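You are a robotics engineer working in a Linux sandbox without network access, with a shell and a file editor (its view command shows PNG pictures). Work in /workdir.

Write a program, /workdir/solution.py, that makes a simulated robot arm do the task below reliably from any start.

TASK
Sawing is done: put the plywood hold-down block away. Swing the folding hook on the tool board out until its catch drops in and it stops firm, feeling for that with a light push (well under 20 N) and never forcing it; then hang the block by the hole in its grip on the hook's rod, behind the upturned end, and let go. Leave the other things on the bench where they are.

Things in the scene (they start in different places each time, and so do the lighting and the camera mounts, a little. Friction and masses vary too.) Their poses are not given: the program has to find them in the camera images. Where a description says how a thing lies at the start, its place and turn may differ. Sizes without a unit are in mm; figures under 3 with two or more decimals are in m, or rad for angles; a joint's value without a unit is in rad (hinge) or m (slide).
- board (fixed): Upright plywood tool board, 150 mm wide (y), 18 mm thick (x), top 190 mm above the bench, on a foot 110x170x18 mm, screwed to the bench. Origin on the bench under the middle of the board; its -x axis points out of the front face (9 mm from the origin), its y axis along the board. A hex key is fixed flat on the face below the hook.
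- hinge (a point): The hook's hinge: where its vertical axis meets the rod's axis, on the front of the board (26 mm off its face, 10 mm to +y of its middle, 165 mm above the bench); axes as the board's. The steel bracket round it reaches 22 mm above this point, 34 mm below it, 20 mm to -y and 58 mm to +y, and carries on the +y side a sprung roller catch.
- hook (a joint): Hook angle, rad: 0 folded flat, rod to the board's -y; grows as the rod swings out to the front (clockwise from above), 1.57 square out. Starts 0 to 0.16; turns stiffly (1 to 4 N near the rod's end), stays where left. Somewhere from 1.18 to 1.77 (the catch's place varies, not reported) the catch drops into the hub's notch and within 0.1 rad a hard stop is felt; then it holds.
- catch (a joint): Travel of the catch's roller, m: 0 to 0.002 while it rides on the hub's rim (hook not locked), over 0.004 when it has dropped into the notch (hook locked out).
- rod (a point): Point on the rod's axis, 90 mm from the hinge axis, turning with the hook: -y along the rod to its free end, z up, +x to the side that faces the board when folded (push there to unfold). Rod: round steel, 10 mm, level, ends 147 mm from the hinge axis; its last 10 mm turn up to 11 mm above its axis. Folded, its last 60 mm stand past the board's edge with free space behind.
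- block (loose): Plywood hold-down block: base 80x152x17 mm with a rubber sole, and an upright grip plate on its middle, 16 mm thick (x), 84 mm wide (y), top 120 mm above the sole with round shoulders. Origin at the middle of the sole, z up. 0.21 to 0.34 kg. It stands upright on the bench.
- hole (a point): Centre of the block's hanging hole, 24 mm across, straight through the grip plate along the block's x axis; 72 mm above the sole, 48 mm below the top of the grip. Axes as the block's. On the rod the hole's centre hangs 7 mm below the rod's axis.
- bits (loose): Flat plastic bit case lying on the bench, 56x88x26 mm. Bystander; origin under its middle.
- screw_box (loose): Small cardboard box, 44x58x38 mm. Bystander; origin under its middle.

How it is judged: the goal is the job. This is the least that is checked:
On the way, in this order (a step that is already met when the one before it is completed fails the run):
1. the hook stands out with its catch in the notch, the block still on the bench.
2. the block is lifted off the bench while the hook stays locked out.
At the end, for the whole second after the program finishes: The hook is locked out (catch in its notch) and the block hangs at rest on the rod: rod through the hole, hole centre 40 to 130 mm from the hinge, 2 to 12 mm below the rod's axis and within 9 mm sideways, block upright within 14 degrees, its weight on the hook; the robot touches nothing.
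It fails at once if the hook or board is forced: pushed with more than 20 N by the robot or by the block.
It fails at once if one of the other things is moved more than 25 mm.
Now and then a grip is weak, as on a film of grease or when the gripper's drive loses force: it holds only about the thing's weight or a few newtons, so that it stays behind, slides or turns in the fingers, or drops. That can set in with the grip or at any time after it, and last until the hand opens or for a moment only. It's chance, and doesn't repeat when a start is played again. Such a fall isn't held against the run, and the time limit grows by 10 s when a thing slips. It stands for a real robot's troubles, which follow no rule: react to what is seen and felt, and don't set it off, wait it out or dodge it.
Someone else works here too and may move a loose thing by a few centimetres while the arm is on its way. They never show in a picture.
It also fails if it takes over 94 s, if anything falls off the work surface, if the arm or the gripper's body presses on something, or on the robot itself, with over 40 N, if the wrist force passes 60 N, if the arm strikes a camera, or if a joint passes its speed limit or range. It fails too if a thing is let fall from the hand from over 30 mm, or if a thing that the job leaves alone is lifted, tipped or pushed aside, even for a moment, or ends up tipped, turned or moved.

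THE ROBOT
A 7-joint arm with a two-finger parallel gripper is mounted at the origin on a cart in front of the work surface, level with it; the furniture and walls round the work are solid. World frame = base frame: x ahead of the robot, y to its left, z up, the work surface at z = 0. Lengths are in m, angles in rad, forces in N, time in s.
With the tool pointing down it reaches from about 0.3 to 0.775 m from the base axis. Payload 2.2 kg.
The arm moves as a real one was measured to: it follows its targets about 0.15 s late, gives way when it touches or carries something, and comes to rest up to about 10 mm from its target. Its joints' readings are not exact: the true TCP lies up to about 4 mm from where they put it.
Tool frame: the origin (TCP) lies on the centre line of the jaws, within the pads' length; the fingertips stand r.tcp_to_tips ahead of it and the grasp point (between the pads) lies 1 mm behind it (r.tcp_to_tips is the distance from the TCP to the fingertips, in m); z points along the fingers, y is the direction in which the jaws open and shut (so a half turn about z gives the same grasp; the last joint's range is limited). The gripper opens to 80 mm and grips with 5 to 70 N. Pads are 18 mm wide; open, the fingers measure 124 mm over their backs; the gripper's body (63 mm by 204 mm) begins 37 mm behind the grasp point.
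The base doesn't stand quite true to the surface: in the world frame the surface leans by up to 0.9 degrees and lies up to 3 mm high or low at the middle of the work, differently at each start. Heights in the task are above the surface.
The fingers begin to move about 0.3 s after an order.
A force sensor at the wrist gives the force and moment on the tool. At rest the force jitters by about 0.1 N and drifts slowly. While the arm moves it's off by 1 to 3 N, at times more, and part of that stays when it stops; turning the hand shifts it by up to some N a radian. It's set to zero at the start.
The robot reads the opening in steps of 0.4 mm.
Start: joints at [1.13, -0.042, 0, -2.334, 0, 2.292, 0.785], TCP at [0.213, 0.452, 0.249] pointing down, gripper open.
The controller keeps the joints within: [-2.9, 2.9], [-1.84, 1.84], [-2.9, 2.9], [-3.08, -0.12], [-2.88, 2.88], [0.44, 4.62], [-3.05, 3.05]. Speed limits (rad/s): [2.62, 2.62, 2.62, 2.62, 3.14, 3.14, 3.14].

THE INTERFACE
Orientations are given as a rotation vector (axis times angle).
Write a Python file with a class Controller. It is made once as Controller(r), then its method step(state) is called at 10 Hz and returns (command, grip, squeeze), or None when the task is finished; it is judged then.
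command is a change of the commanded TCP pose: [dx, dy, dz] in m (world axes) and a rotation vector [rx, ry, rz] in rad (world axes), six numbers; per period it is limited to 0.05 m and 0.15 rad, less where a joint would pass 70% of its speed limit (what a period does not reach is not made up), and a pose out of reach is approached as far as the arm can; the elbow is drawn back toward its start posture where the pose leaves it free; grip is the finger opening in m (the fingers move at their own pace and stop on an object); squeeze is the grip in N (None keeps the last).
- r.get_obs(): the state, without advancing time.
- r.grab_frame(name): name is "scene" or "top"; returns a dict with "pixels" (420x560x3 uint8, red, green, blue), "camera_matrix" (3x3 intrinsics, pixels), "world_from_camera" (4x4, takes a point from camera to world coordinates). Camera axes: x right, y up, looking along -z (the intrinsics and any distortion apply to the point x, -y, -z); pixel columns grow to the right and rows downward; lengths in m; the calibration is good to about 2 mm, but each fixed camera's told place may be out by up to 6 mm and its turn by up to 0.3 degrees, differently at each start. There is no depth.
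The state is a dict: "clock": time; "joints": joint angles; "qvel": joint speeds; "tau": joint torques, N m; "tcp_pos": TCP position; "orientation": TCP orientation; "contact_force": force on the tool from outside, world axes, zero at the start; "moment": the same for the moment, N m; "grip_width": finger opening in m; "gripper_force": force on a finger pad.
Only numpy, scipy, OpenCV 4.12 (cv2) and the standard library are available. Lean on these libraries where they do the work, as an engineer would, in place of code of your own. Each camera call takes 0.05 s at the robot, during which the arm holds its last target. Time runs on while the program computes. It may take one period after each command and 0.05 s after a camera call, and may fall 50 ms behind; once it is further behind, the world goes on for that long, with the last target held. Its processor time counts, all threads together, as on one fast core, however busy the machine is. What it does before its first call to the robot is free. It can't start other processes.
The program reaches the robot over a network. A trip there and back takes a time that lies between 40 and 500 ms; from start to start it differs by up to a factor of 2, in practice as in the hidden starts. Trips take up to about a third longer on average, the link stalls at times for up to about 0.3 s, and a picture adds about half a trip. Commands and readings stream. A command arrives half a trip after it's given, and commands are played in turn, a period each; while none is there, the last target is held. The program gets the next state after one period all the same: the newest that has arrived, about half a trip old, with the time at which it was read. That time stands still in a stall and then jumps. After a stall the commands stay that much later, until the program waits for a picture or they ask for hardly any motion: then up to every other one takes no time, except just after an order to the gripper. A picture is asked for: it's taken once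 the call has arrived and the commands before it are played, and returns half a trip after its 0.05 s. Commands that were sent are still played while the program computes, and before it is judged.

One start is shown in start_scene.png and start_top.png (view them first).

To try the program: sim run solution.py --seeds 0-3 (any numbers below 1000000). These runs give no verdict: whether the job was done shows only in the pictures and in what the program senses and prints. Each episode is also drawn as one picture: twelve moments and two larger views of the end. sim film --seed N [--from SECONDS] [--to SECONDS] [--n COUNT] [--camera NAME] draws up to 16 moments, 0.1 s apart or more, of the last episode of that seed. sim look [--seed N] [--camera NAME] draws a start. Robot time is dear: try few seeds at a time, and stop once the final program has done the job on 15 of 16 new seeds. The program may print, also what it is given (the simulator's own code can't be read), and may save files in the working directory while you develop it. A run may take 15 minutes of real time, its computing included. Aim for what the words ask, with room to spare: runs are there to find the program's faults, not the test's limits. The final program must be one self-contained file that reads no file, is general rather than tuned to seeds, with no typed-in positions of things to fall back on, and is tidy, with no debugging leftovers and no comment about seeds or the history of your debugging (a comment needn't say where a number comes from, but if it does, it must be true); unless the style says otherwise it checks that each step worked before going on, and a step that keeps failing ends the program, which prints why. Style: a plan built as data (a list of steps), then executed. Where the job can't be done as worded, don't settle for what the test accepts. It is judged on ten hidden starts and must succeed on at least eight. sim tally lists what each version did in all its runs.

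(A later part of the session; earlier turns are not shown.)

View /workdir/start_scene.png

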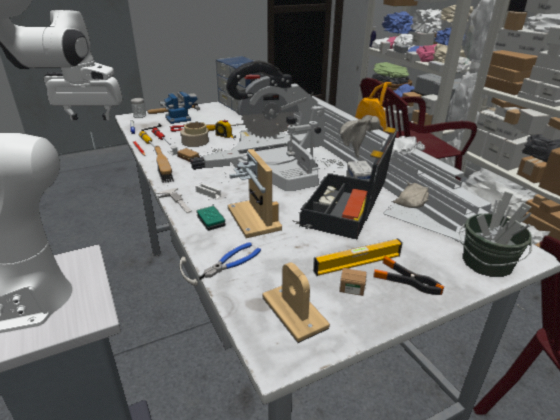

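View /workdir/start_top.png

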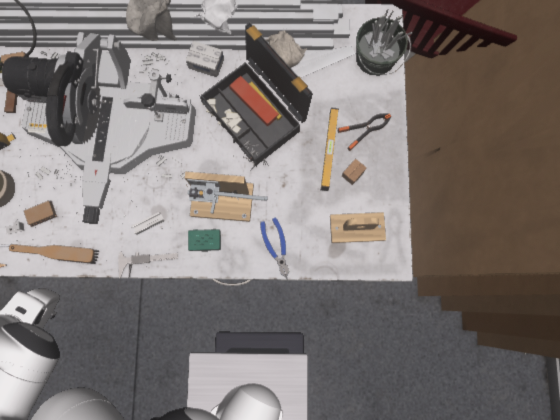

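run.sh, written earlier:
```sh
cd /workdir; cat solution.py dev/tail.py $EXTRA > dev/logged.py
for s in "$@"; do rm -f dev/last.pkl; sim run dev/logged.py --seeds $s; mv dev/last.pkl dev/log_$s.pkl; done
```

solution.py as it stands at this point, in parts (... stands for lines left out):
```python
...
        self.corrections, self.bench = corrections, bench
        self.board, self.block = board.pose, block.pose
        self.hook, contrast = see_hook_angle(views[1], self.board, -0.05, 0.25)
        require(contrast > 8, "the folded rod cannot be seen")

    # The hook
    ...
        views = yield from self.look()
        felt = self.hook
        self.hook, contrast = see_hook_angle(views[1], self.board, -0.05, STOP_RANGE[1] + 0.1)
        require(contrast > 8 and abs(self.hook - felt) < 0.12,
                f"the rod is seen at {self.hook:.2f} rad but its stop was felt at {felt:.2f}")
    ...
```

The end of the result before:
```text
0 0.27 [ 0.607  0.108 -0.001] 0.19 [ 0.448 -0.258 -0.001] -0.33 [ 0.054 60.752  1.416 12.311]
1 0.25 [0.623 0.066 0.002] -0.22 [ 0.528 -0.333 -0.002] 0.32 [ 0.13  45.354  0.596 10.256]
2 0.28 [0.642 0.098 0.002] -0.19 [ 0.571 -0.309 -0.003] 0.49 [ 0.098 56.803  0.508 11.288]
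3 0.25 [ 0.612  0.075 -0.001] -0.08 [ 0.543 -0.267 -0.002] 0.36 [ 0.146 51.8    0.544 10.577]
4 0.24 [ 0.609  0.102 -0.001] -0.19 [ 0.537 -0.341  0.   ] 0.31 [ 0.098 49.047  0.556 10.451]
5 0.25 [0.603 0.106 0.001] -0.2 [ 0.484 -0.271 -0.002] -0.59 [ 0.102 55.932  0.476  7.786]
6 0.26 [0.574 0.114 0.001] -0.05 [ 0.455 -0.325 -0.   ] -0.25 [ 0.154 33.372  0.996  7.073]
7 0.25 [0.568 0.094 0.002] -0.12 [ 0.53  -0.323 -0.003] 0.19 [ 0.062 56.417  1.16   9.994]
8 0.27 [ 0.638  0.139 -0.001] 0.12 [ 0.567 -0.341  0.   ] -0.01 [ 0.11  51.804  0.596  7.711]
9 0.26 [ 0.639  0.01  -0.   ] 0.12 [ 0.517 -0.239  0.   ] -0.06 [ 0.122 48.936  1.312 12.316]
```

```bash
cd /workdir; sed -i 's/contrast > 8/contrast > 18/' solution.py; bash dev/run.sh 0
cat > dev/show.py <<'E'
import sys,pickle,numpy as np
sys.path.insert(0,'.')
from solution import *
np.set_printoptions(precision=1,suppress=True,linewidth=190)
L=pickle.load(open(f'dev/log_{sys.argv[1]}.pkl','rb')); n=int(sys.argv[2])
for i,t in enumerate(L['t']):
    if t['step'] in sys.argv[3:] and i%n==0:
        s=t['st']; w=Pose(t['wanted'][:3],Rotation.from_rotvec(t['wanted'][3:])); p=Pose(s['tcp_pos'],Rotation.from_rotvec(s['orientation']))
        e=w-p
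        print(f"{s['clock']:.1f} {t['step']:9s}",p.pos*1e3,'e',e[:3]*1e3,e[3:]*57.3,'trim',t['trim'][:3]*1e3,'F',t['force'],f"w {s['grip_width']*1e3:.1f} g {s['gripper_force']:.0f}", f"a {t['felt']:.3f} p {t['push']:.1f}" if t['push'] else '')
E
python3 dev/show.py 0 2 straddle swing 'feel stop'
```

```text
seed 0: ran (51.08 s, 0.21 s of it while the program computed)
  peaks (forces smoothed over 0.04 s; joint_speed as a share of its limit): {'wrist_N': 11.14, 'joint_speed': 0.4}
  printed:
    The block hangs 93 mm from the hinge, hole 4.8 mm below the rod's axis and -0.3 mm aside, tilted 0.6 degrees; hook at 1.30 rad.
    survey@0.0 straddle@0.5 swing@6.5 feel stop@11.4 leave hook@17.2 reach@21.5 grip@26.6 lift@27.9 carry@30.7 aim@34.2 thread@39.8 lower@43.6 release@45.6 check@48.3
seed 0 drawn, picture: /workdir/pics/film_11_0.png
1 run
0.8 straddle  [212.8 451.1 248.3] e [ 0.  -0.   0.6] [-0. -0. -0.] trim [0. 0. 0.] F [-0.1 -0.1 -0.1] w 80.5 g 0 
1.0 straddle  [212.8 451.1 248.3] e [-0.  -0.   1.1] [-0.  0. -0.] trim [0. 0. 0.] F [-0.1 -0.1 -0. ] w 80.5 g 0 
1.2 straddle  [212.8 451.1 248.3] e [0.  0.  1.7] [ 0.  0. -0.] trim [0. 0. 0.] F [-0.   0.  -0.1] w 80.5 g 0 
1.4 straddle  [212.8 451.1 248.3] e [  9.9 -14.2   1.7] [0.  0.  0.2] trim [0. 0. 0.] F [ 0.  -0.1 -0. ] w 80.5 g 0 
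1.6 straddle  [213.2 450.9 248.3] e [ 32.7 -47.1   1.7] [0.1 0.  0.6] trim [0. 0. 0.] F [-0.3  0.3  0.2] w 80.5 g 0 
1.8 straddle  [223.1 442.6 246.1] e [ 59.3 -90.9   3.9] [ 0.4 -0.2  1.8] trim [0. 0. 0.] F [-0.7  1.5 -0.3] w 79.0 g 0 
2.0 straddle  [253.4 407.2 244.1] e [  68.8 -112.2    5.9] [ 0.9 -0.7  2.7] trim [0. 0. 0.] F [ 0.1 -0.1 -0.3] w 59.0 g 0 
2.2 straddle  [290.7 355.2 245.4] e [  71.2 -117.     4.6] [ 1.  -0.9  3.2] trim [0. 0. 0.] F [-1.2  0.5  0.1] w 40.1 g 0 
2.4 straddle  [331.7 291.7 247. ] e [  70.  -110.3    3. ] [ 0.8 -1.1  3.4] trim [0. 0. 0.] F [ 0.3 -0.2 -0.2] w 35.9 g 0 
2.6 straddle  [368.7 233.8 247.9] e [  72.7 -109.2    2.1] [ 0.5 -1.1  3.3] trim [0. 0. 0.] F [-0.8  0.4  0.2] w 35.9 g 0 
2.8 straddle  [402.5 174.9 248.6] e [  78.7 -107.1    1.4] [ 0.1 -1.1  3.3] trim [0. 0. 0.] F [ 0.7  0.2 -1.6] w 35.9 g 0 
3.0 straddle  [436.8 117.2 254.4] e [  80.8 -101.4   -4.4] [-0.6 -0.3  3.1] trim [0. 0. 0.] F [-0.1 -1.7  0.8] w 35.9 g 0 
3.2 straddle  [474.   59.4 255.8] e [ 66.8 -76.8  -5.8] [0.  0.4 2.4] trim [0. 0. 0.] F [0.3 0.7 0.4] w 35.9 g 0 
3.4 straddle  [510.3   9.3 254.8] e [ 40.4 -40.9  -4.8] [0.2 1.  1.9] trim [0. 0. 0.] F [ 0.3 -1.2 -0.5] w 35.9 g 0 
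3.6 straddle  [536.4 -21.6 251.8] e [ 14.4 -10.   -6.9] [0.6 1.4 1.3] trim [0. 0. 0.] F [ 0.3 -0.5 -0.4] w 35.9 g 0 
3.8 straddle  [548.1 -33.3 249.4] e [  2.6   1.7 -16.3] [0.8 1.3 0.9] trim [0. 0. 0.] F [ 0.3 -0.9  0.3] w 35.9 g 0 
4.0 straddle  [548.7 -31.1 245. ] e [  2.   -0.5 -28.7] [0.8 0.9 0.6] trim [0. 0. 0.] F [-0.2  0.1  0.3] w 35.9 g 0 
4.2 straddle  [547.  -31.  234.9] e [  3.8  -0.5 -30.4] [ 0.8 -0.2  0.5] trim [0. 0. 0.] F [ 0.1 -0.9  0.4] w 35.9 g 0 
4.4 straddle  [545.6 -31.1 218.2] e [  5.1  -0.5 -18.7] [ 0.8 -1.1  0.5] trim [0. 0. 0.] F [-0.8  0.4 -0.1] w 35.9 g 0 
4.6 straddle  [546.4 -31.1 205.6] e [ 4.4 -0.5 -6.1] [ 0.8 -1.3  0.5] trim [0. 0. 0.] F [-0.2  0.6 -0.8] w 35.9 g 0 
4.8 straddle  [547.1 -31.1 201.3] e [ 3.7 -0.5 -1.8] [ 0.7 -1.2  0.5] trim [ 1.7 -0.2  0. ] F [-0.5 -0.3 -0.1] w 35.9 g 0 
5.0 straddle  [547.4 -30.9 200.7] e [ 3.3 -0.7 -1.2] [ 0.5 -1.1  0.5] trim [ 3.3 -0.6 -0.6] F [-0.1  0.1  0. ] w 35.9 g 0 
5.2 straddle  [549.3 -31.2 200.9] e [ 1.5 -0.4 -3.3] [ 0.3 -0.6  0.4] trim [ 3.2 -0.7 -0.6] F [-0.1 -0.1 -0. ] w 35.9 g 0 
5.4 straddle  [551.1 -32.1 200.8] e [ -0.3   0.5 -11.1] [ 0.2 -0.1  0.1] trim [ 2.  -0.1 -0.3] F [0.1 0.1 0.1] w 35.9 g 0 
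5.6 straddle  [550.2 -31.6 198.9] e [  0.5  -0.  -16.9] [-0.  -0.1 -0. ] trim [ 2.7 -0.2 -0.3] F [0.  0.  0.8] w 35.9 g 0 
5.8 straddle  [548.4 -30.7 191.7] e [  2.4  -0.9 -17.5] [-0.1 -0.3 -0.1] trim [ 4.6 -1.  -0.5] F [ 0.4 -0.2  0.9] w 35.9 g 0 
6.0 straddle  [549.  -31.  184.4] e [  1.7  -0.6 -18. ] [-0.  -0.2 -0.1] trim [ 4.8 -1.1 -0.4] F [ 0.4 -0.2  1.1] w 35.9 g 0 
6.2 straddle  [550.9 -31.9 176.1] e [ -0.1   0.4 -11.6] [0.1 0.1 0. ] trim [ 4.2 -0.8 -0.4] F [-0.1  0.4  0.5] w 35.9 g 0 
6.4 straddle  [551.3 -32.1 168.7] e [-0.6  0.5 -4.2] [0.1 0.  0. ] trim [ 4.2 -0.8 -0.4] F [-0.6 -0.1  0.1] w 35.9 g 0 
6.6 swing     [551.4 -31.5 165.7] e [-5.2  1.6 -1.2] [-0. -0.  0.] trim [ 4.2 -0.8 -0.4] F [0.2 0.1 0.1] w 35.9 g 0 a 0.016 p 0.2
6.8 swing     [551.6 -31.4 165.5] e [-11.5   3.7  -1. ] [-0.2  0.   0. ] trim [ 4.2 -0.8 -0.4] F [ 0.7 -0.   0.2] w 35.9 g 0 a 0.015 p 0.7
7.0 swing     [549.8 -29.8 163.5] e [-11.3   2.7   1. ] [-0.3 -0.1 -0.1] trim [ 4.  -1.4  0.1] F [0.8 0.2 0.7] w 35.9 g 0 a 0.033 p 0.7
7.2 swing     [546.3 -27.5 159.9] e [-15.2   4.3   4.7] [-0.5 -0.2 -4.3] trim [ 3.4 -2.8  2.8] F [0.4 0.4 0.3] w 35.9 g 0 a 0.067 p 0.3
7.4 swing     [543.9 -26.9 160.7] e [-20.    8.3   4. ] [-0.6 -0.  -8.1] trim [ 2.8 -3.7  4.4] F [0.8 0.2 0.2] w 35.9 g 0 a 0.087 p 0.7
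7.6 swing     [537.8 -24.8 162.8] e [-20.7  11.2   1.9] [-0.8  0.1 -9.5] trim [ 2.6 -3.8  3.7] F [ 1.1  0.6 -0.4] w 35.9 g 0 a 0.142 p 0.8
7.8 swing     [531.7 -21.5 163.7] e [-21.   13.3   1.1] [-0.7  0.4 -9.5] trim [ 2.1 -4.5  3.6] F [ 3.5 -0.3 -2. ] w 35.9 g 1 a 0.201 p 3.3
8.0 swing     [525.5 -17.7 163.7] e [-20.9  15.4   1.2] [-0.5  0.4 -9.8] trim [ 1.4 -5.4  4.7] F [ 3.6 -0.5 -0.6] w 35.9 g 1 a 0.262 p 3.5
8.2 swing     [517.7 -12.3 163.7] e [-18.7  16.3   1.3] [-0.2  0.2 -9.4] trim [ 1.  -5.7  5.1] F [ 4.   0.3 -1.1] w 35.9 g 1 a 0.342 p 3.3
8.4 swing     [511.4  -7.3 163.9] e [-17.6  17.9   1.2] [-0.1  0.1 -9.5] trim [ 0.7 -5.9  5. ] F [ 4.3 -0.5 -2.1] w 35.9 g 1 a 0.410 p 3.8
8.5 swing     [507.2  -3.8 164.4] e [-18.1  21.5   0.7] [ -0.1   0.1 -10.9] trim [ 0.1 -6.3  5.1] F [ 3.8 -0.6 -1.9] w 35.9 g 1 a 0.455 p 3.4
8.8 swing     [499.5   4.1 164.7] e [-14.6  20.9   0.5] [-0.   0.1 -9.8] trim [-0.1 -6.5  5.3] F [ 5.  -1.4 -2.4] w 35.9 g 1 a 0.548 p 4.6
9.0 swing     [494.7  10.  165. ] e [-13.4  22.6   0.4] [  0.    0.1 -10. ] trim [-0.4 -6.6  5.2] F [ 4.2 -1.8 -1.6] w 35.9 g 1 a 0.611 p 4.2
9.2 swing     [489.8  17.  165. ] e [-11.7  23.4   0.4] [  0.1   0.  -10. ] trim [-0.7 -6.7  5.2] F [ 4.1 -2.5 -1.9] w 35.9 g 1 a 0.682 p 4.5
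9.4 swing     [485.8  23.9 165.1] e [-10.3  24.6   0.5] [  0.1   0.  -10.2] trim [-1.1 -6.9  5.3] F [ 5.  -2.2 -1.9] w 35.9 g 1 a 0.748 p 4.7
9.6 swing     [482.   31.5 165.1] e [-8.5 25.2  0.5] [  0.    0.  -10.2] trim [-1.5 -7.   5.4] F [ 4.8 -2.2 -1.8] w 35.9 g 1 a 0.819 p 4.3
9.8 swing     [478.9  38.6 165.3] e [-5.4 18.1  0.3] [ 0.1 -0.  -6.5] trim [-1.5 -7.   5.4] F [ 4.6 -2.4 -1.7] w 35.9 g 1 a 0.883 p 4.3
10.0 swing     [476.   46.7 165.8] e [-2.5 10.  -0.2] [ 0.1 -0.  -2.3] trim [-1.5 -7.   5.4] F [ 3.7 -2.5 -2.4] w 35.9 g 1 a 0.955 p 3.8
10.2 swing     [475.4  48.4 166.2] e [-1.8  8.3 -0.5] [ 0.1 -0.  -1. ] trim [-1.5 -7.   5.4] F [ 4.6 -2.2 -1.9] w 35.9 g 1 a 0.970 p 3.8
10.4 swing     [475.4  48.4 166.2] e [-1.3  6.  -0.6] [ 0.1 -0.   0.3] trim [-1.5 -7.   5.4] F [ 4.4 -2.7 -1.8] w 35.9 g 1 a 0.970 p 4.1
10.6 swing     [475.4  48.4 166.2] e [ 1.3 -3.4 -0.7] [ 0.1 -0.   5. ] trim [-1.5 -7.   5.4] F [ 4.5 -2.9 -1.8] w 35.9 g 1 a 0.970 p 4.4
10.8 swing     [475.4  48.3 166.2] e [ 1.9 -5.6 -0.8] [ 0.2 -0.   6. ] trim [-1.5 -7.   5.4] F [ 3.7 -2.5 -1.3] w 35.9 g 1 a 0.969 p 3.7
11.0 swing     [476.   44.2 167. ] e [ 1.3 -1.6 -1.5] [0.2 0.1 3.2] trim [-1.5 -7.   5.4] F [ 2.4 -0.7  0.4] w 35.9 g 0 a 0.936 p 1.6
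11.2 swing     [476.6  38.4 167.3] e [ 0.7  4.3 -1.8] [0.2 0.1 1.2] trim [-1.5 -7.   5.4] F [ 2.2 -1.4 -0.1] w 35.9 g 0 a 0.891 p 2.2
11.4 feel stop [476.6  38.4 167.3] e [-0.2  6.9 -1.8] [ 0.2  0.1 -0.5] trim [-0.6 -6.7  4.6] F [-0.1  0.   0.1] w 35.9 g 0 a 0.891 p -0.0
11.6 feel stop [476.6  38.4 167.2] e [-1.   9.9 -1.7] [ 0.2  0.2 -2.1] trim [ 0.3 -6.4  3.6] F [0.2 0.1 0. ] w 35.9 g 0 a 0.891 p 0.0
11.8 feel stop [476.6  38.6 167.3] e [-1.8 12.7 -1.7] [ 0.2  0.2 -3.6] trim [ 0.7 -6.3  3.2] F [ 0.3 -0.1  0.3] w 35.9 g 0 a 0.892 p 0.2
12.0 feel stop [476.4  41.  167.2] e [-2.4 13.4 -1.7] [ 0.2  0.2 -4.4] trim [ 0.8 -6.3  2.7] F [ 0.1 -0.2 -0.1] w 35.9 g 0 a 0.910 p 0.3
12.2 feel stop [476.   44.3 167.1] e [-2.6 13.2 -1.5] [ 0.2  0.2 -4.4] trim [ 0.9 -6.2  2. ] F [0.6 0.1 0.3] w 35.9 g 0 a 0.936 p 0.2
12.4 feel stop [475.2  46.7 166.7] e [-2.4 13.8 -1.1] [ 0.2  0.1 -4.5] trim [ 1.1 -6.2  1.6] F [ 0.3  0.4 -0. ] w 35.9 g 0 a 0.958 p -0.2
12.6 feel stop [474.9  48.4 166.6] e [-2.6 15.3 -0.9] [ 0.2  0.1 -4.5] trim [ 1.1 -6.2  1.5] F [ 1.1 -0.6  0.4] w 35.9 g 1 a 0.972 p 1.0
12.8 feel stop [474.9  49.7 166.6] e [-3.  17.1 -0.9] [ 0.1  0.1 -4.5] trim [ 0.8 -6.3  1. ] F [ 1.9 -2.4 -0.6] w 35.9 g 1 a 0.981 p 3.0
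13.0 feel stop [474.4  52.1 166.4] e [-2.9 17.8 -0.7] [ 0.1  0.1 -4.6] trim [ 0.5 -6.3  0.7] F [ 0.6 -3.2  1.5] w 35.9 g 1 a 1.002 p 3.2
13.2 feel stop [473.9  55.2 166.3] e [-2.6 17.8 -0.5] [ 0.1  0.1 -4.4] trim [ 0.3 -6.3  0.6] F [ 0.3 -3.1  2.3] w 35.9 g 1 a 1.027 p 3.0
13.4 feel stop [473.3  58.3 166.1] e [-2.2 17.9 -0.3] [ 0.1  0.  -4.6] trim [-0.  -6.3  0.5] F [ 0.2 -3.   2. ] w 35.9 g 1 a 1.053 p 2.9
13.6 feel stop [472.7  61.9 166. ] e [-1.7 17.4 -0.1] [ 0.1  0.  -4.4] trim [-0.3 -6.3  0.4] F [ 0.  -2.8  2. ] w 35.9 g 1 a 1.084 p 2.7
13.8 feel stop [472.3  64.8 166. ] e [-1.3 17.7 -0.1] [ 0.1  0.  -4.6] trim [-0.6 -6.3  0.3] F [ 0.4 -2.8  2.7] w 35.9 g 1 a 1.108 p 2.8
14.0 feel stop [471.8  68.4 166. ] e [-0.7 17.2 -0. ] [ 0.1  0.  -4.5] trim [-0.8 -6.3  0.3] F [ 0.2 -2.6  2.8] w 35.9 g 1 a 1.138 p 2.6
14.2 feel stop [471.4  71.7 166. ] e [-0.1 17.  -0. ] [ 0.1  0.  -4.6] trim [-1.  -6.3  0.2] F [ 1.3 -2.1  2.5] w 35.9 g 1 a 1.166 p 2.3
14.4 feel stop [471.1  74.8 166.1] e [ 0.3 17.  -0.1] [ 0.1  0.1 -4.7] trim [-1.2 -6.3  0. ] F [ 2.  -2.6  1.5] w 35.9 g 1 a 1.192 p 2.9
14.6 feel stop [470.9  78.1 166.3] e [ 0.9 16.9 -0.2] [ 0.1  0.2 -4.7] trim [-1.3 -6.3 -0.1] F [ 2.3 -2.1  0.6] w 35.9 g 1 a 1.219 p 2.3
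14.8 feel stop [470.3  81.5 166.3] e [ 1.9 16.5 -0.2] [ 0.1  0.2 -4.6] trim [-1.2 -6.3 -0.2] F [ 2.2 -2.   0.4] w 35.9 g 1 a 1.248 p 2.2
15.0 feel stop [469.8  84.6 166.2] e [ 2.9 16.5 -0.1] [ 0.1  0.2 -4.7] trim [-0.7 -6.3 -0.3] F [ 1.4 -2.  -0.1] w 35.9 g 1 a 1.274 p 2.1
15.2 feel stop [470.   85.5 166.4] e [ 3.2 18.6 -0.3] [ 0.1  0.3 -4.6] trim [-0.7 -6.4 -0.5] F [ 3.4 -4.6 -0.6] w 35.9 g 3 a 1.281 p 4.8
15.4 feel stop [470.4  85.6 166.5] e [ 3.1 20.1 -0.3] [ 0.   0.4 -3.9] trim [-0.7 -6.4 -0.5] F [ 4.8 -6.9 -2.2] w 35.9 g 3 a 1.281 p 7.2
15.6 feel stop [470.9  85.7 166.5] e [ 2.7 20.  -0.3] [ 0.   0.4 -2.4] trim [-0.7 -6.4 -0.5] F [ 4.4 -9.2 -1.8] w 35.9 g 4 a 1.282 p 9.5
15.8 feel stop [471.1  85.7 166.5] e [ 2.4 20.  -0.3] [ 0.   0.4 -1.4] trim [-0.7 -6.4 -0.5] F [  5.  -10.5  -1.7] w 36.3 g 5 a 1.282 p 10.8
16.0 feel stop [471.2  85.8 166.5] e [ 1.9 12.5 -0.4] [0.  0.3 1.3] trim [-0.7 -6.4 -0.5] F [  4.6 -10.9  -1.7] w 36.3 g 5 a 1.282 p 11.2
16.2 feel stop [471.2  85.7 166.5] e [ 1.3  2.5 -0.5] [0.  0.3 4.5] trim [-0.7 -6.4 -0.5] F [  4.5 -11.3  -1.6] w 36.3 g 5 a 1.282 p 11.6
16.4 feel stop [471.3  85.3 166.5] e [ 0.7 -7.1 -0.6] [0.  0.3 7.2] trim [-0.7 -6.4 -0.5] F [ 2.3 -7.3 -1.2] w 35.9 g 2 a 1.279 p 7.4
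16.6 feel stop [470.8  83.8 165.9] e [ 1.  -8.1 -0.1] [0.1 0.2 5.3] trim [-0.7 -6.4 -0.5] F [ 0.3 -1.1  0.4] w 35.9 g 0 a 1.266 p 1.1
16.8 feel stop [470.7  75.5 164.8] e [1.1 0.2 1.1] [0.1 0.1 2.3] trim [-0.7 -6.4 -0.5] F [ 0.3 -0.3  0.8] w 35.9 g 0 a 1.198 p 0.3
17.0 feel stop [470.9  70.2 164.3] e [0.9 5.5 1.5] [0.2 0.1 0.6] trim [-0.7 -6.4 -0.5] F [ 1.  -0.7  0.5] w 35.9 g 0 a 1.154 p 0.9
```

View /workdir/pics/film_11_0.png

```bash
cd /workdir; python3 dev/show.py 0 3 reach grip lift carry aim thread lower release
cat > dev/ov.py <<'E'
import sys,pickle,numpy as np
sys.path.insert(0,'.')
from solution import *
np.set_printoptions(precision=2,suppress=True,linewidth=190)
P=lambda v: Pose(v[:3],Rotation.from_rotvec(v[3:]))
L=pickle.load(open(f'dev/log_{sys.argv[1]}.pkl','rb'))
tiles=[]
for i,step,n,f in L['frames']:
    t=L['t'][min(i+1,len(L['t'])-1)]; v=View(f,L['corr'][CAMERAS.index(n)]); s=t['st']
    tcp=Pose(s['tcp_pos'],Rotation.from_rotvec(s['orientation'])); board=P(t['board']); blk=P(t['block'])
    if step=='survey': continue
    if step in('lift','aim'): blk=tcp*P(t['in_hand'])
    if step=='check': blk=refine(BLOCK,rod_frame(board,t['hook'])*Pose([0,-HANG_RADIUS,-HANG_DROP]-HOLE,turn(np.pi/2)),[v],[.02,.01,.005,.1,.05,.2]).pose
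    c=rod_frame(board,t['hook'],.08).pos if step=='leave hook' else blk(UP*.06)
    h=60;S=3.7
    x0,y0=np.maximum((v.project(c)-h).astype(int),0)
    im=np.zeros((2*h,2*h,3),np.uint8); cr=f['pixels'][y0:y0+2*h,x0:x0+2*h]; im[:cr.shape[0],:cr.shape[1]]=cr
    im=cv2.resize(im,None,fx=S,fy=S,interpolation=cv2.INTER_CUBIC)
    pts=[(q,(255,0,0)) for q in v.project(blk(BLOCK.outline(blk,v)[0]))]+[(v.project(rod_frame(board,t['hook'],r).pos),(0,0,255)) for r in np.linspace(0,.147,10)]
    for q,col in pts: cv2.circle(im,tuple(((q-[x0,y0]+.5)*S).astype(int).tolist()),1,col,-1)
    sh=refine(BLOCK,blk,[v],[1e-4]*6).shares
    cv2.putText(im,f"{step} {s['clock']:.1f} {sh}",(5,15),0,.5,(0,255,0),1); tiles.append(im)
    if step in('lift','aim') and n=='top':
        print(step,(GRIP*P(t['in_hand'])*GRIP-GRIP)*[1e3,1e3,1e3,57,57,57])
tiles=tiles[-16:]
while len(tiles)%4: tiles.append(tiles[0]*0)
cv2.imwrite('dev/c.png',np.vstack([np.hstack(tiles[i:i+4]) for i in range(0,len(tiles),4)])[...,::-1])
E
python3 dev/ov.py 0
```

View /workdir/dev/c.png

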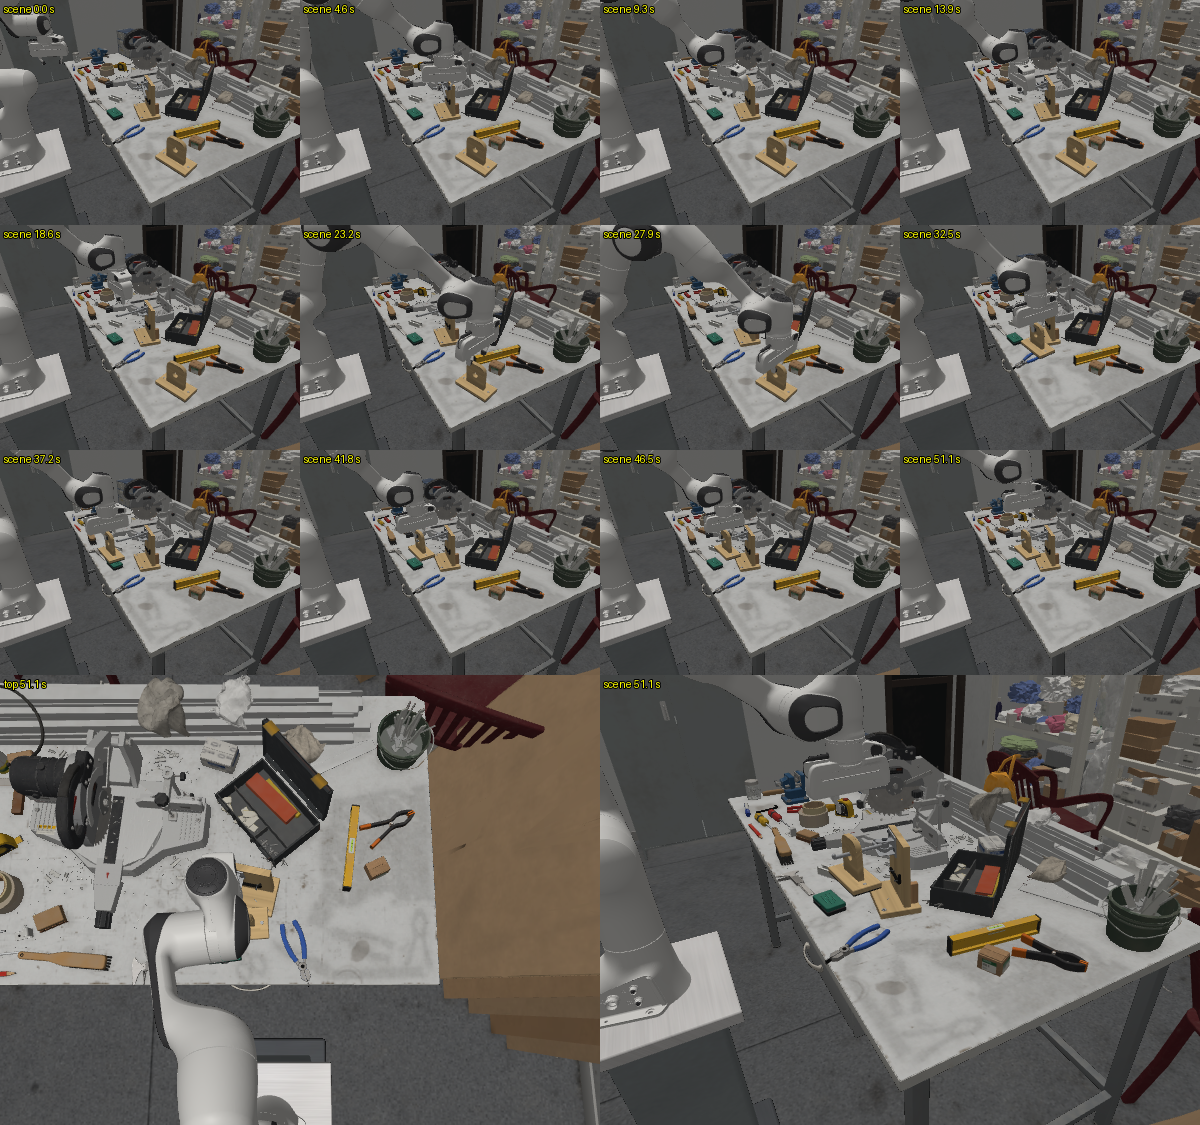

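```text
21.5 reach     [ 525.6 -338.5  249.6] e [ 2.9  4.  -1.8] [0.8 1.  0.3] trim [-0.7 -6.4 -0.5] F [-2.2  0.1  0.4] w 69.9 g 0 
21.8 reach     [ 525.7 -338.3  249. ] e [  2.9   3.7 -21.8] [0.7 1.  0.3] trim [-0.7 -6.4 -0.5] F [-2.5  0.9  0.5] w 69.9 g 0 
22.1 reach     [ 524.2 -337.1  236.3] e [  4.4   2.2 -47.9] [-0.1  0.1  0.3] trim [-0.7 -6.4 -0.5] F [-3.   0.6  1.6] w 69.9 g 0 
22.4 reach     [ 523.3 -336.9  203.6] e [  5.4   1.8 -42.6] [-0.6 -0.9  0.3] trim [-0.7 -6.4 -0.5] F [-3.2  1.1 -0.6] w 69.9 g 0 
22.7 reach     [ 523.2 -336.9  186. ] e [  5.5   1.8 -31.8] [-0.5 -0.8  0.2] trim [-0.7 -6.4 -0.5] F [-3.4  0.4  1.7] w 69.9 g 0 
23.6 reach     [ 524.6 -337.7  154.9] e [ 4.1  2.7 -0.7] [-0.5 -0.6  0.2] trim [-0.7 -6.4 -0.5] F [-2.8  0.9  0.4] w 69.9 g 0 
23.9 reach     [ 524.9 -337.5  154.7] e [ 3.8  2.4 -0.5] [-0.8 -0.5  0.3] trim [ 3.  -4.  -0.9] F [-2.6  0.7  0.5] w 69.9 g 0 
24.1 reach     [ 525.9 -337.1  154.9] e [  2.7   2.1 -12.1] [-0.8 -0.3  0.2] trim [ 3.2 -3.7 -0.7] F [-0.4 -0.  -0.4] w 69.9 g 0 
24.5 reach     [ 529.8 -334.6  155.1] e [ -1.2  -0.2 -26.1] [-0.6  0.3 -0.2] trim [ 1.5 -4.7 -0.8] F [-0.1 -0.5  0.1] w 69.9 g 0 
24.8 reach     [ 528.3 -333.2  143.1] e [  0.2  -1.5 -27.8] [-0.6  0.3 -0.2] trim [ 2.6 -5.6 -0.8] F [-0.3  0.1 -0.2] w 69.9 g 0 
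25.1 reach     [ 527.2 -334.6  128.5] e [  1.4  -0.  -26.9] [-0.3  0.1 -0.5] trim [ 3.3 -5.4 -0.7] F [-0.  -0.7 -0.2] w 69.9 g 0 
25.4 reach     [ 527.7 -334.7  114.9] e [  0.8   0.1 -15.7] [ 0.   0.  -0.9] trim [ 3.3 -5.4 -0.8] F [-0.6 -0.3 -0.1] w 69.9 g 0 
25.7 reach     [ 527.8 -334.3  101.9] e [ 0.7 -0.3 -2.7] [ 0.1  0.  -1. ] trim [ 3.8 -5.6 -0.7] F [-0.1  0.   0. ] w 69.9 g 0 
26.7 grip      [ 528.1 -334.5  100. ] e [ 0.4 -0.1 -0.8] [ 0.1  0.1 -0.3] trim [ 3.8 -5.6 -0.7] F [-0.1 -0.   0.1] w 69.9 g 0 
26.9 grip      [ 528.2 -334.5  100. ] e [ 0.4 -0.1 -0.7] [ 0.1  0.1 -0.3] trim [ 3.8 -5.6 -0.7] F [ 0.  -0.2 -0. ] w 69.9 g 0 
27.3 grip      [ 528.1 -334.5   99.9] e [ 0.4 -0.  -0.7] [ 0.1  0.1 -0.3] trim [ 3.8 -5.6 -0.7] F [ 0.1 -0.2  0. ] w 46.1 g 0 
27.6 grip      [ 528.1 -334.6   99.9] e [ 0.4  0.  -0.7] [ 0.2  0.1 -0.3] trim [ 3.8 -5.6 -0.7] F [-0.3 -0.1  0.1] w 15.9 g 45 
27.9 lift      [ 528.1 -334.6   99.8] e [0.4 0.1 1.1] [ 0.1  0.1 -0.3] trim [ 3.8 -5.6 -0.7] F [-0.8  0.2  0.2] w 15.9 g 45 
28.2 lift      [ 528.1 -334.6   99.8] e [ 0.4  0.3 16.2] [ 0.   0.1 -0.3] trim [ 3.8 -5.6 -0.7] F [-0.8  0.2  1. ] w 15.9 g 45 
28.4 lift      [ 528.3 -334.7  100. ] e [ 0.2  0.6 44.6] [-0.1  0.1 -0.3] trim [ 3.8 -5.6 -0.7] F [-0.4 -0.  -1.6] w 15.9 g 45 
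28.8 lift      [ 534.6 -338.3  111.3] e [-6.3  4.6 63.5] [ 0.5  1.  -0.3] trim [ 3.8 -5.6 -0.7] F [-0.4 -0.6 -2.2] w 15.9 g 45 
29.1 lift      [ 537.4 -339.5  136.6] e [-9.1  6.1 58.3] [ 0.8  1.7 -0.3] trim [ 3.8 -5.6 -0.7] F [ 0.8  0.6 -2.5] w 15.9 g 45 
29.4 lift      [ 536.7 -338.6  168.5] e [-8.4  5.2 31.4] [ 0.8  1.8 -0.3] trim [ 3.8 -5.6 -0.7] F [-0.1 -0.6 -2. ] w 15.9 g 45 
29.7 lift      [ 535.4 -337.4  187.3] e [-7.1  4.  12.6] [ 0.9  1.8 -0.3] trim [ 3.8 -5.6 -0.7] F [ 0.  -0.2 -2.6] w 15.9 g 45 
30.0 lift      [ 534.8 -336.9  192.4] e [-6.5  3.5  7.5] [ 0.8  1.7 -0.3] trim [ 3.8 -5.6 -0.7] F [ 0.3  0.1 -2.5] w 15.9 g 45 
30.9 carry     [ 534.7 -336.9  192.4] e [-12.8  21.6   7.6] [ 0.9  1.7 -1.1] trim [ 3.8 -5.6 -0.7] F [ 0.  -0.  -2.5] w 15.9 g 45 
31.2 carry     [ 534.3 -326.6  190.7] e [-28.3  56.5   9.3] [ 0.5  1.3 -2.5] trim [ 3.8 -5.6 -0.7] F [ 0.5 -0.8 -2.2] w 15.9 g 45 
31.5 carry     [ 522.4 -290.8  190.8] e [-35.5  75.    9.3] [-0.5  0.2 -3.5] trim [ 3.8 -5.6 -0.7] F [-0.1 -0.5 -2.3] w 15.9 g 45 
31.8 carry     [ 501.3 -230.1  192.1] e [-33.5  68.6   8.1] [-0.8 -0.8 -3.6] trim [ 3.8 -5.6 -0.7] F [ 0.   1.2 -2.8] w 15.9 g 45 
32.1 carry     [ 481.9 -181.   192.9] e [-33.3  73.8   7.4] [-0.5 -0.8 -4. ] trim [ 3.8 -5.6 -0.7] F [ 0.9  1.7 -2.7] w 15.9 g 45 
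32.4 carry     [ 469.9 -152.8  191.5] e [-40.4  99.9   8.8] [-0.3 -1.  -4.7] trim [ 3.8 -5.6 -0.7] F [ 0.9 -1.6 -2.8] w 15.9 g 45 
32.7 carry     [450.4 -92.7 192.3] e [-36.8  85.    8.1] [ 0.3 -1.4 -4.8] trim [ 3.8 -5.6 -0.7] F [ 0.2  0.3 -1.5] w 15.9 g 45 
33.0 carry     [429.9 -40.4 192.8] e [-22.7  50.9   7.6] [ 1.1 -1.5 -3.6] trim [ 3.8 -5.6 -0.7] F [ 0.8 -0.8 -3.4] w 15.9 g 45 
33.3 carry     [415.8  -5.7 193.9] e [-8.2 26.2  6.6] [ 1.3 -1.3 -1.9] trim [ 3.8 -5.6 -0.7] F [ 2.   1.4 -2.1] w 15.9 g 45 
33.6 carry     [411.    5.3 194.5] e [-2.8 40.2  6.3] [ 1.4 -1.  -1. ] trim [ 3.8 -5.6 -0.7] F [ 0.6  0.5 -2.4] w 15.9 g 45 
33.9 carry     [411.   19.3 194.7] e [-2.2 46.3  6.3] [ 1.5 -0.9 -1. ] trim [ 3.8 -5.6 -0.7] F [ 1.4 -1.  -1.7] w 15.9 g 45 
34.2 aim       [409.7  46.1 194.9] e [-0.7 24.5  6.2] [ 1.6 -0.7 -1.1] trim [ 3.8 -5.6 -0.7] F [ 0.5 -0.3 -2.3] w 15.9 g 45 
34.4 aim       [409.2  57.7 195.7] e [-0.3 12.9  5.4] [ 1.6 -0.5 -1. ] trim [ 3.8 -5.6 -0.7] F [ 0.1  0.2 -2.9] w 15.9 g 45 
34.8 aim       [409.1  63.6 196.3] e [-0.1  7.   4.7] [ 1.6 -0.4 -0.8] trim [ 3.7 -0.3  2.9] F [ 0.6  0.4 -2.4] w 15.9 g 45 
35.1 aim       [409.2  63.9 196.7] e [-0.3  6.7  4.4] [ 1.4 -0.4 -0.6] trim [3.5 2.9 4.8] F [ 0.9 -0.1 -2.6] w 15.9 g 45 
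35.4 aim       [410.6  69.9 198.7] e [-1.6  0.8  2.3] [ 0.5 -0.2 -0.3] trim [2.9 2.2 5. ] F [ 0.2  0.1 -2. ] w 15.9 g 45 
35.7 aim       [410.8  71.4 199.4] e [-1.8 -0.7  1.6] [ 0.2 -0.1 -0.1] trim [2.9 2.2 5. ] F [ 0.7 -0.1 -2.5] w 15.9 g 45 
36.0 aim       [411.   71.  199.8] e [-2.  -0.4  1.2] [-0.  -0.1  0. ] trim [2.9 2.2 5. ] F [ 0.5 -0.1 -2.3] w 15.9 g 45 
36.3 aim       [410.9  71.5 199.9] e [-2.  -0.8  1.1] [-0.2 -0.1  0.1] trim [2.9 2.2 5. ] F [ 0.6  0.  -2.3] w 15.9 g 45 
36.6 aim       [410.9  71.7 200.1] e [-2.  -1.1  1. ] [-0.3 -0.1  0.1] trim [2.9 2.2 5. ] F [ 0.7  0.1 -2.3] w 15.9 g 45 
37.5 aim       [410.9  72.3 200.2] e [-1.9 -2.3 -0.3] [-0.4 -0.4  0.4] trim [2.9 2.2 5. ] F [ 0.7  0.1 -2.2] w 15.9 g 45 
37.8 aim       [410.9  72.2 200.2] e [ 1.5 -2.8 -1.5] [-0.4 -0.7  0.5] trim [2.1 0.7 5.1] F [ 0.7 -0.2 -2.4] w 15.9 g 45 
38.1 aim       [411.7  70.8 200. ] e [ 7.4 -1.1 -1.2] [-0.5 -0.4  0.8] trim [ 2.1 -0.1  3.7] F [ 0.5  0.3 -2.6] w 15.9 g 45 
38.4 aim       [413.5  69.9 200.8] e [12.3  0.2 -2.1] [-0.5  0.   0.7] trim [2.3 0.1 2.9] F [ 0.5  0.  -2.6] w 15.9 g 45 
38.7 aim       [418.6  70.4 202.3] e [ 8.3 -0.2 -3.6] [-0.3  0.4  0.3] trim [ 2.2 -0.   2. ] F [ 0.3  0.3 -2.2] w 15.9 g 45 
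39.0 aim       [422.4  70.4 199.8] e [ 4.6 -0.2 -1.1] [-0.2  0.2  0.1] trim [ 2.3 -0.3  1.3] F [ 0.8  0.4 -2.5] w 15.9 g 45 
39.3 aim       [422.6  70.5 199.7] e [ 4.3 -0.3 -1. ] [-0.2  0.2  0.1] trim [ 6.4 -0.4  0.8] F [ 0.5  0.5 -2.5] w 15.9 g 45 
39.6 aim       [424.2  70.1 199.6] e [ 2.8  0.1 -0.9] [-0.1  0.2 -0. ] trim [ 7.  -0.3  0.4] F [ 0.2  0.4 -2.5] w 15.9 g 45 
39.9 thread    [427.4  70.2 198.8] e [ 2.5  0.2 -0.1] [-0.   0.1 -0.1] trim [ 6.3 -0.3  0.4] F [ 0.1 -0.2 -0.1] w 15.9 g 45 
40.2 thread    [427.6  70.4 198.2] e [8.2 0.3 0.5] [-0.1  0.  -0.1] trim [ 6.9 -0.4  0.9] F [-0.   0.1 -0.2] w 15.9 g 45 
40.5 thread    [431.8  70.5 199.3] e [ 9.9  0.5 -0.7] [-0.1  0.3 -0.1] trim [ 6.6 -0.4  0.2] F [ 0.   0.1 -0.1] w 15.9 g 45 
40.8 thread    [438.7  70.8 199. ] e [ 8.9  0.5 -0.4] [-0.1  0.3 -0.1] trim [ 6.7 -0.3  0.1] F [-0.1 -0.1  0.1] w 15.9 g 45 
41.1 thread    [444.9  71.4 198.1] e [8.7 0.3 0.6] [-0.1  0.3 -0.1] trim [ 6.7 -0.5  0.7] F [-0.2 -0.4 -0.1] w 15.9 g 45 
41.4 thread    [451.6  71.8 198.2] e [7.9 0.2 0.5] [-0.1  0.5 -0.1] trim [ 6.7 -0.6  0.8] F [ 0.1 -0.1 -0.3] w 15.9 g 45 
41.7 thread    [458.1  72.1 198.4] e [7.2 0.2 0.2] [-0.1  0.7 -0. ] trim [ 6.7 -0.7  0.9] F [-0.  -0.1  0.1] w 15.9 g 45 
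42.0 thread    [465.3  72.6 198.1] e [5.9 0.  0.6] [-0.2  0.8 -0. ] trim [ 6.7 -0.9  1.2] F [-0.  -0.2 -0. ] w 15.9 g 45 
42.3 thread    [471.1  72.9 198.1] e [6.1 0.  0.5] [-0.1  0.5  0. ] trim [ 6.7 -1.1  1.5] F [ 0.3 -0.3 -0. ] w 15.9 g 45 
42.6 thread    [477.2  73.1 198.6] e [ 5.9  0.1 -0. ] [-0.1  0.1  0. ] trim [ 6.7 -1.1  1.3] F [-0.5 -0.3 -0.3] w 15.9 g 45 
42.9 thread    [483.   73.4 198.6] e [6.  0.2 0. ] [-0.  -0.   0.1] trim [ 6.7 -1.2  1.4] F [-0.   0.3 -0.3] w 15.9 g 45 
43.2 thread    [488.8  73.7 198.4] e [5.  0.1 0.2] [-0.   0.   0.1] trim [ 6.7 -1.3  1.6] F [ 0.1  0.4 -0.1] w 15.9 g 45 
43.5 thread    [495.   74.  198.6] e [-1.2 -0.2 -0. ] [-0.  -0.   0.1] trim [ 6.7 -1.3  1.6] F [ 0.1  0.1 -0. ] w 15.9 g 45 
43.7 lower     [497.9  74.2 198.1] e [-4.  -0.3  0.4] [-0.  -0.1  0.1] trim [ 6.7 -1.3  1.6] F [-0.  -0.1  0.1] w 15.9 g 45 
44.1 lower     [497.9  74.3 198. ] e [-4.  -0.4 -1.2] [ 0.  -0.1  0.1] trim [ 6.7 -1.3  1.6] F [ 0.1 -0.1  0. ] w 15.9 g 45 
44.4 lower     [497.8  74.2 197.9] e [-4.  -0.3 -4.6] [ 0.  -0.1  0.1] trim [ 6.7 -1.3  1.6] F [-0.1  0.1 -0.1] w 15.9 g 45 
44.7 lower     [497.1  74.1 195. ] e [-3.2 -0.2 -5.2] [ 0.  -0.5  0.1] trim [ 6.7 -1.3  1.6] F [ 0.4 -0.  -0.1] w 15.9 g 45 
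45.0 lower     [496.1  74.  191.6] e [-2.3 -0.1 -5.3] [ 0.1 -0.9  0.1] trim [ 6.7 -1.3  1.6] F [ 0.  -0.  -0.2] w 15.9 g 45 
45.3 lower     [496.1  74.3 191. ] e [-2.2 -0.3 -5.9] [ 0.1 -0.9  0.1] trim [ 6.7 -1.3  1.6] F [-0.3  0.   2.7] w 15.9 g 45 
45.6 release   [496.   74.3 190.9] e [-2.2 -0.3 -5.8] [ 0.1 -0.9  0.1] trim [ 6.7 -1.3  1.6] F [-0.6 -0.1  4.8] w 15.9 g 45 
45.9 release   [496.   74.3 190.9] e [-2.2 -0.3 -5.8] [ 0.1 -0.9  0.1] trim [ 6.7 -1.3  1.6] F [-0.7  0.1  4.8] w 15.9 g 45 
46.2 release   [495.7  74.1 189.8] e [-1.9 -0.1 -4.7] [ 0.1 -1.1  0.1] trim [ 6.7 -1.3  1.6] F [ 0.2 -0.1  2.6] w 23.4 g 0 
46.5 release   [495.6  73.9 188.2] e [-1.8  0.1  5.4] [ 0.2 -1.2  0.1] trim [ 6.7 -1.3  1.6] F [0.2 0.1 2.3] w 39.7 g 0 
46.8 release   [496.8  74.1 189.2] e [-2.9 -0.1 21.3] [ 0.1 -1.1  0.1] trim [ 6.7 -1.3  1.6] F [-0.4  0.3  2.3] w 40.1 g 0 
47.0 release   [503.9  75.3 197.8] e [-10.1  -1.3  29.6] [ 0.  -0.2  0.1] trim [ 6.7 -1.3  1.6] F [0.2 0.1 2. ] w 40.1 g 0 
47.4 release   [504.5  75.4 216.2] e [-10.7  -1.4  20. ] [-0.  -0.1  0.1] trim [ 6.7 -1.3  1.6] F [0.3 0.2 2. ] w 40.1 g 0 
47.7 release   [503.6  75.3 229.4] e [-9.7 -1.3 30.7] [-0.  -0.2  0. ] trim [ 6.7 -1.3  1.6] F [ 0.2 -0.   2.1] w 40.1 g 0 
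48.0 release   [504.9  75.6 242.8] e [-11.1  -1.6  41.4] [-0.  -0.2  0. ] trim [ 6.7 -1.3  1.6] F [0.9 0.3 2.1] w 40.1 g 0 
lift [ 3.13  0.2  -1.16 -0.25  0.23 -0.5 ]
aim [ 3.2   1.62  1.14 -0.33  0.77 -0.77]
```

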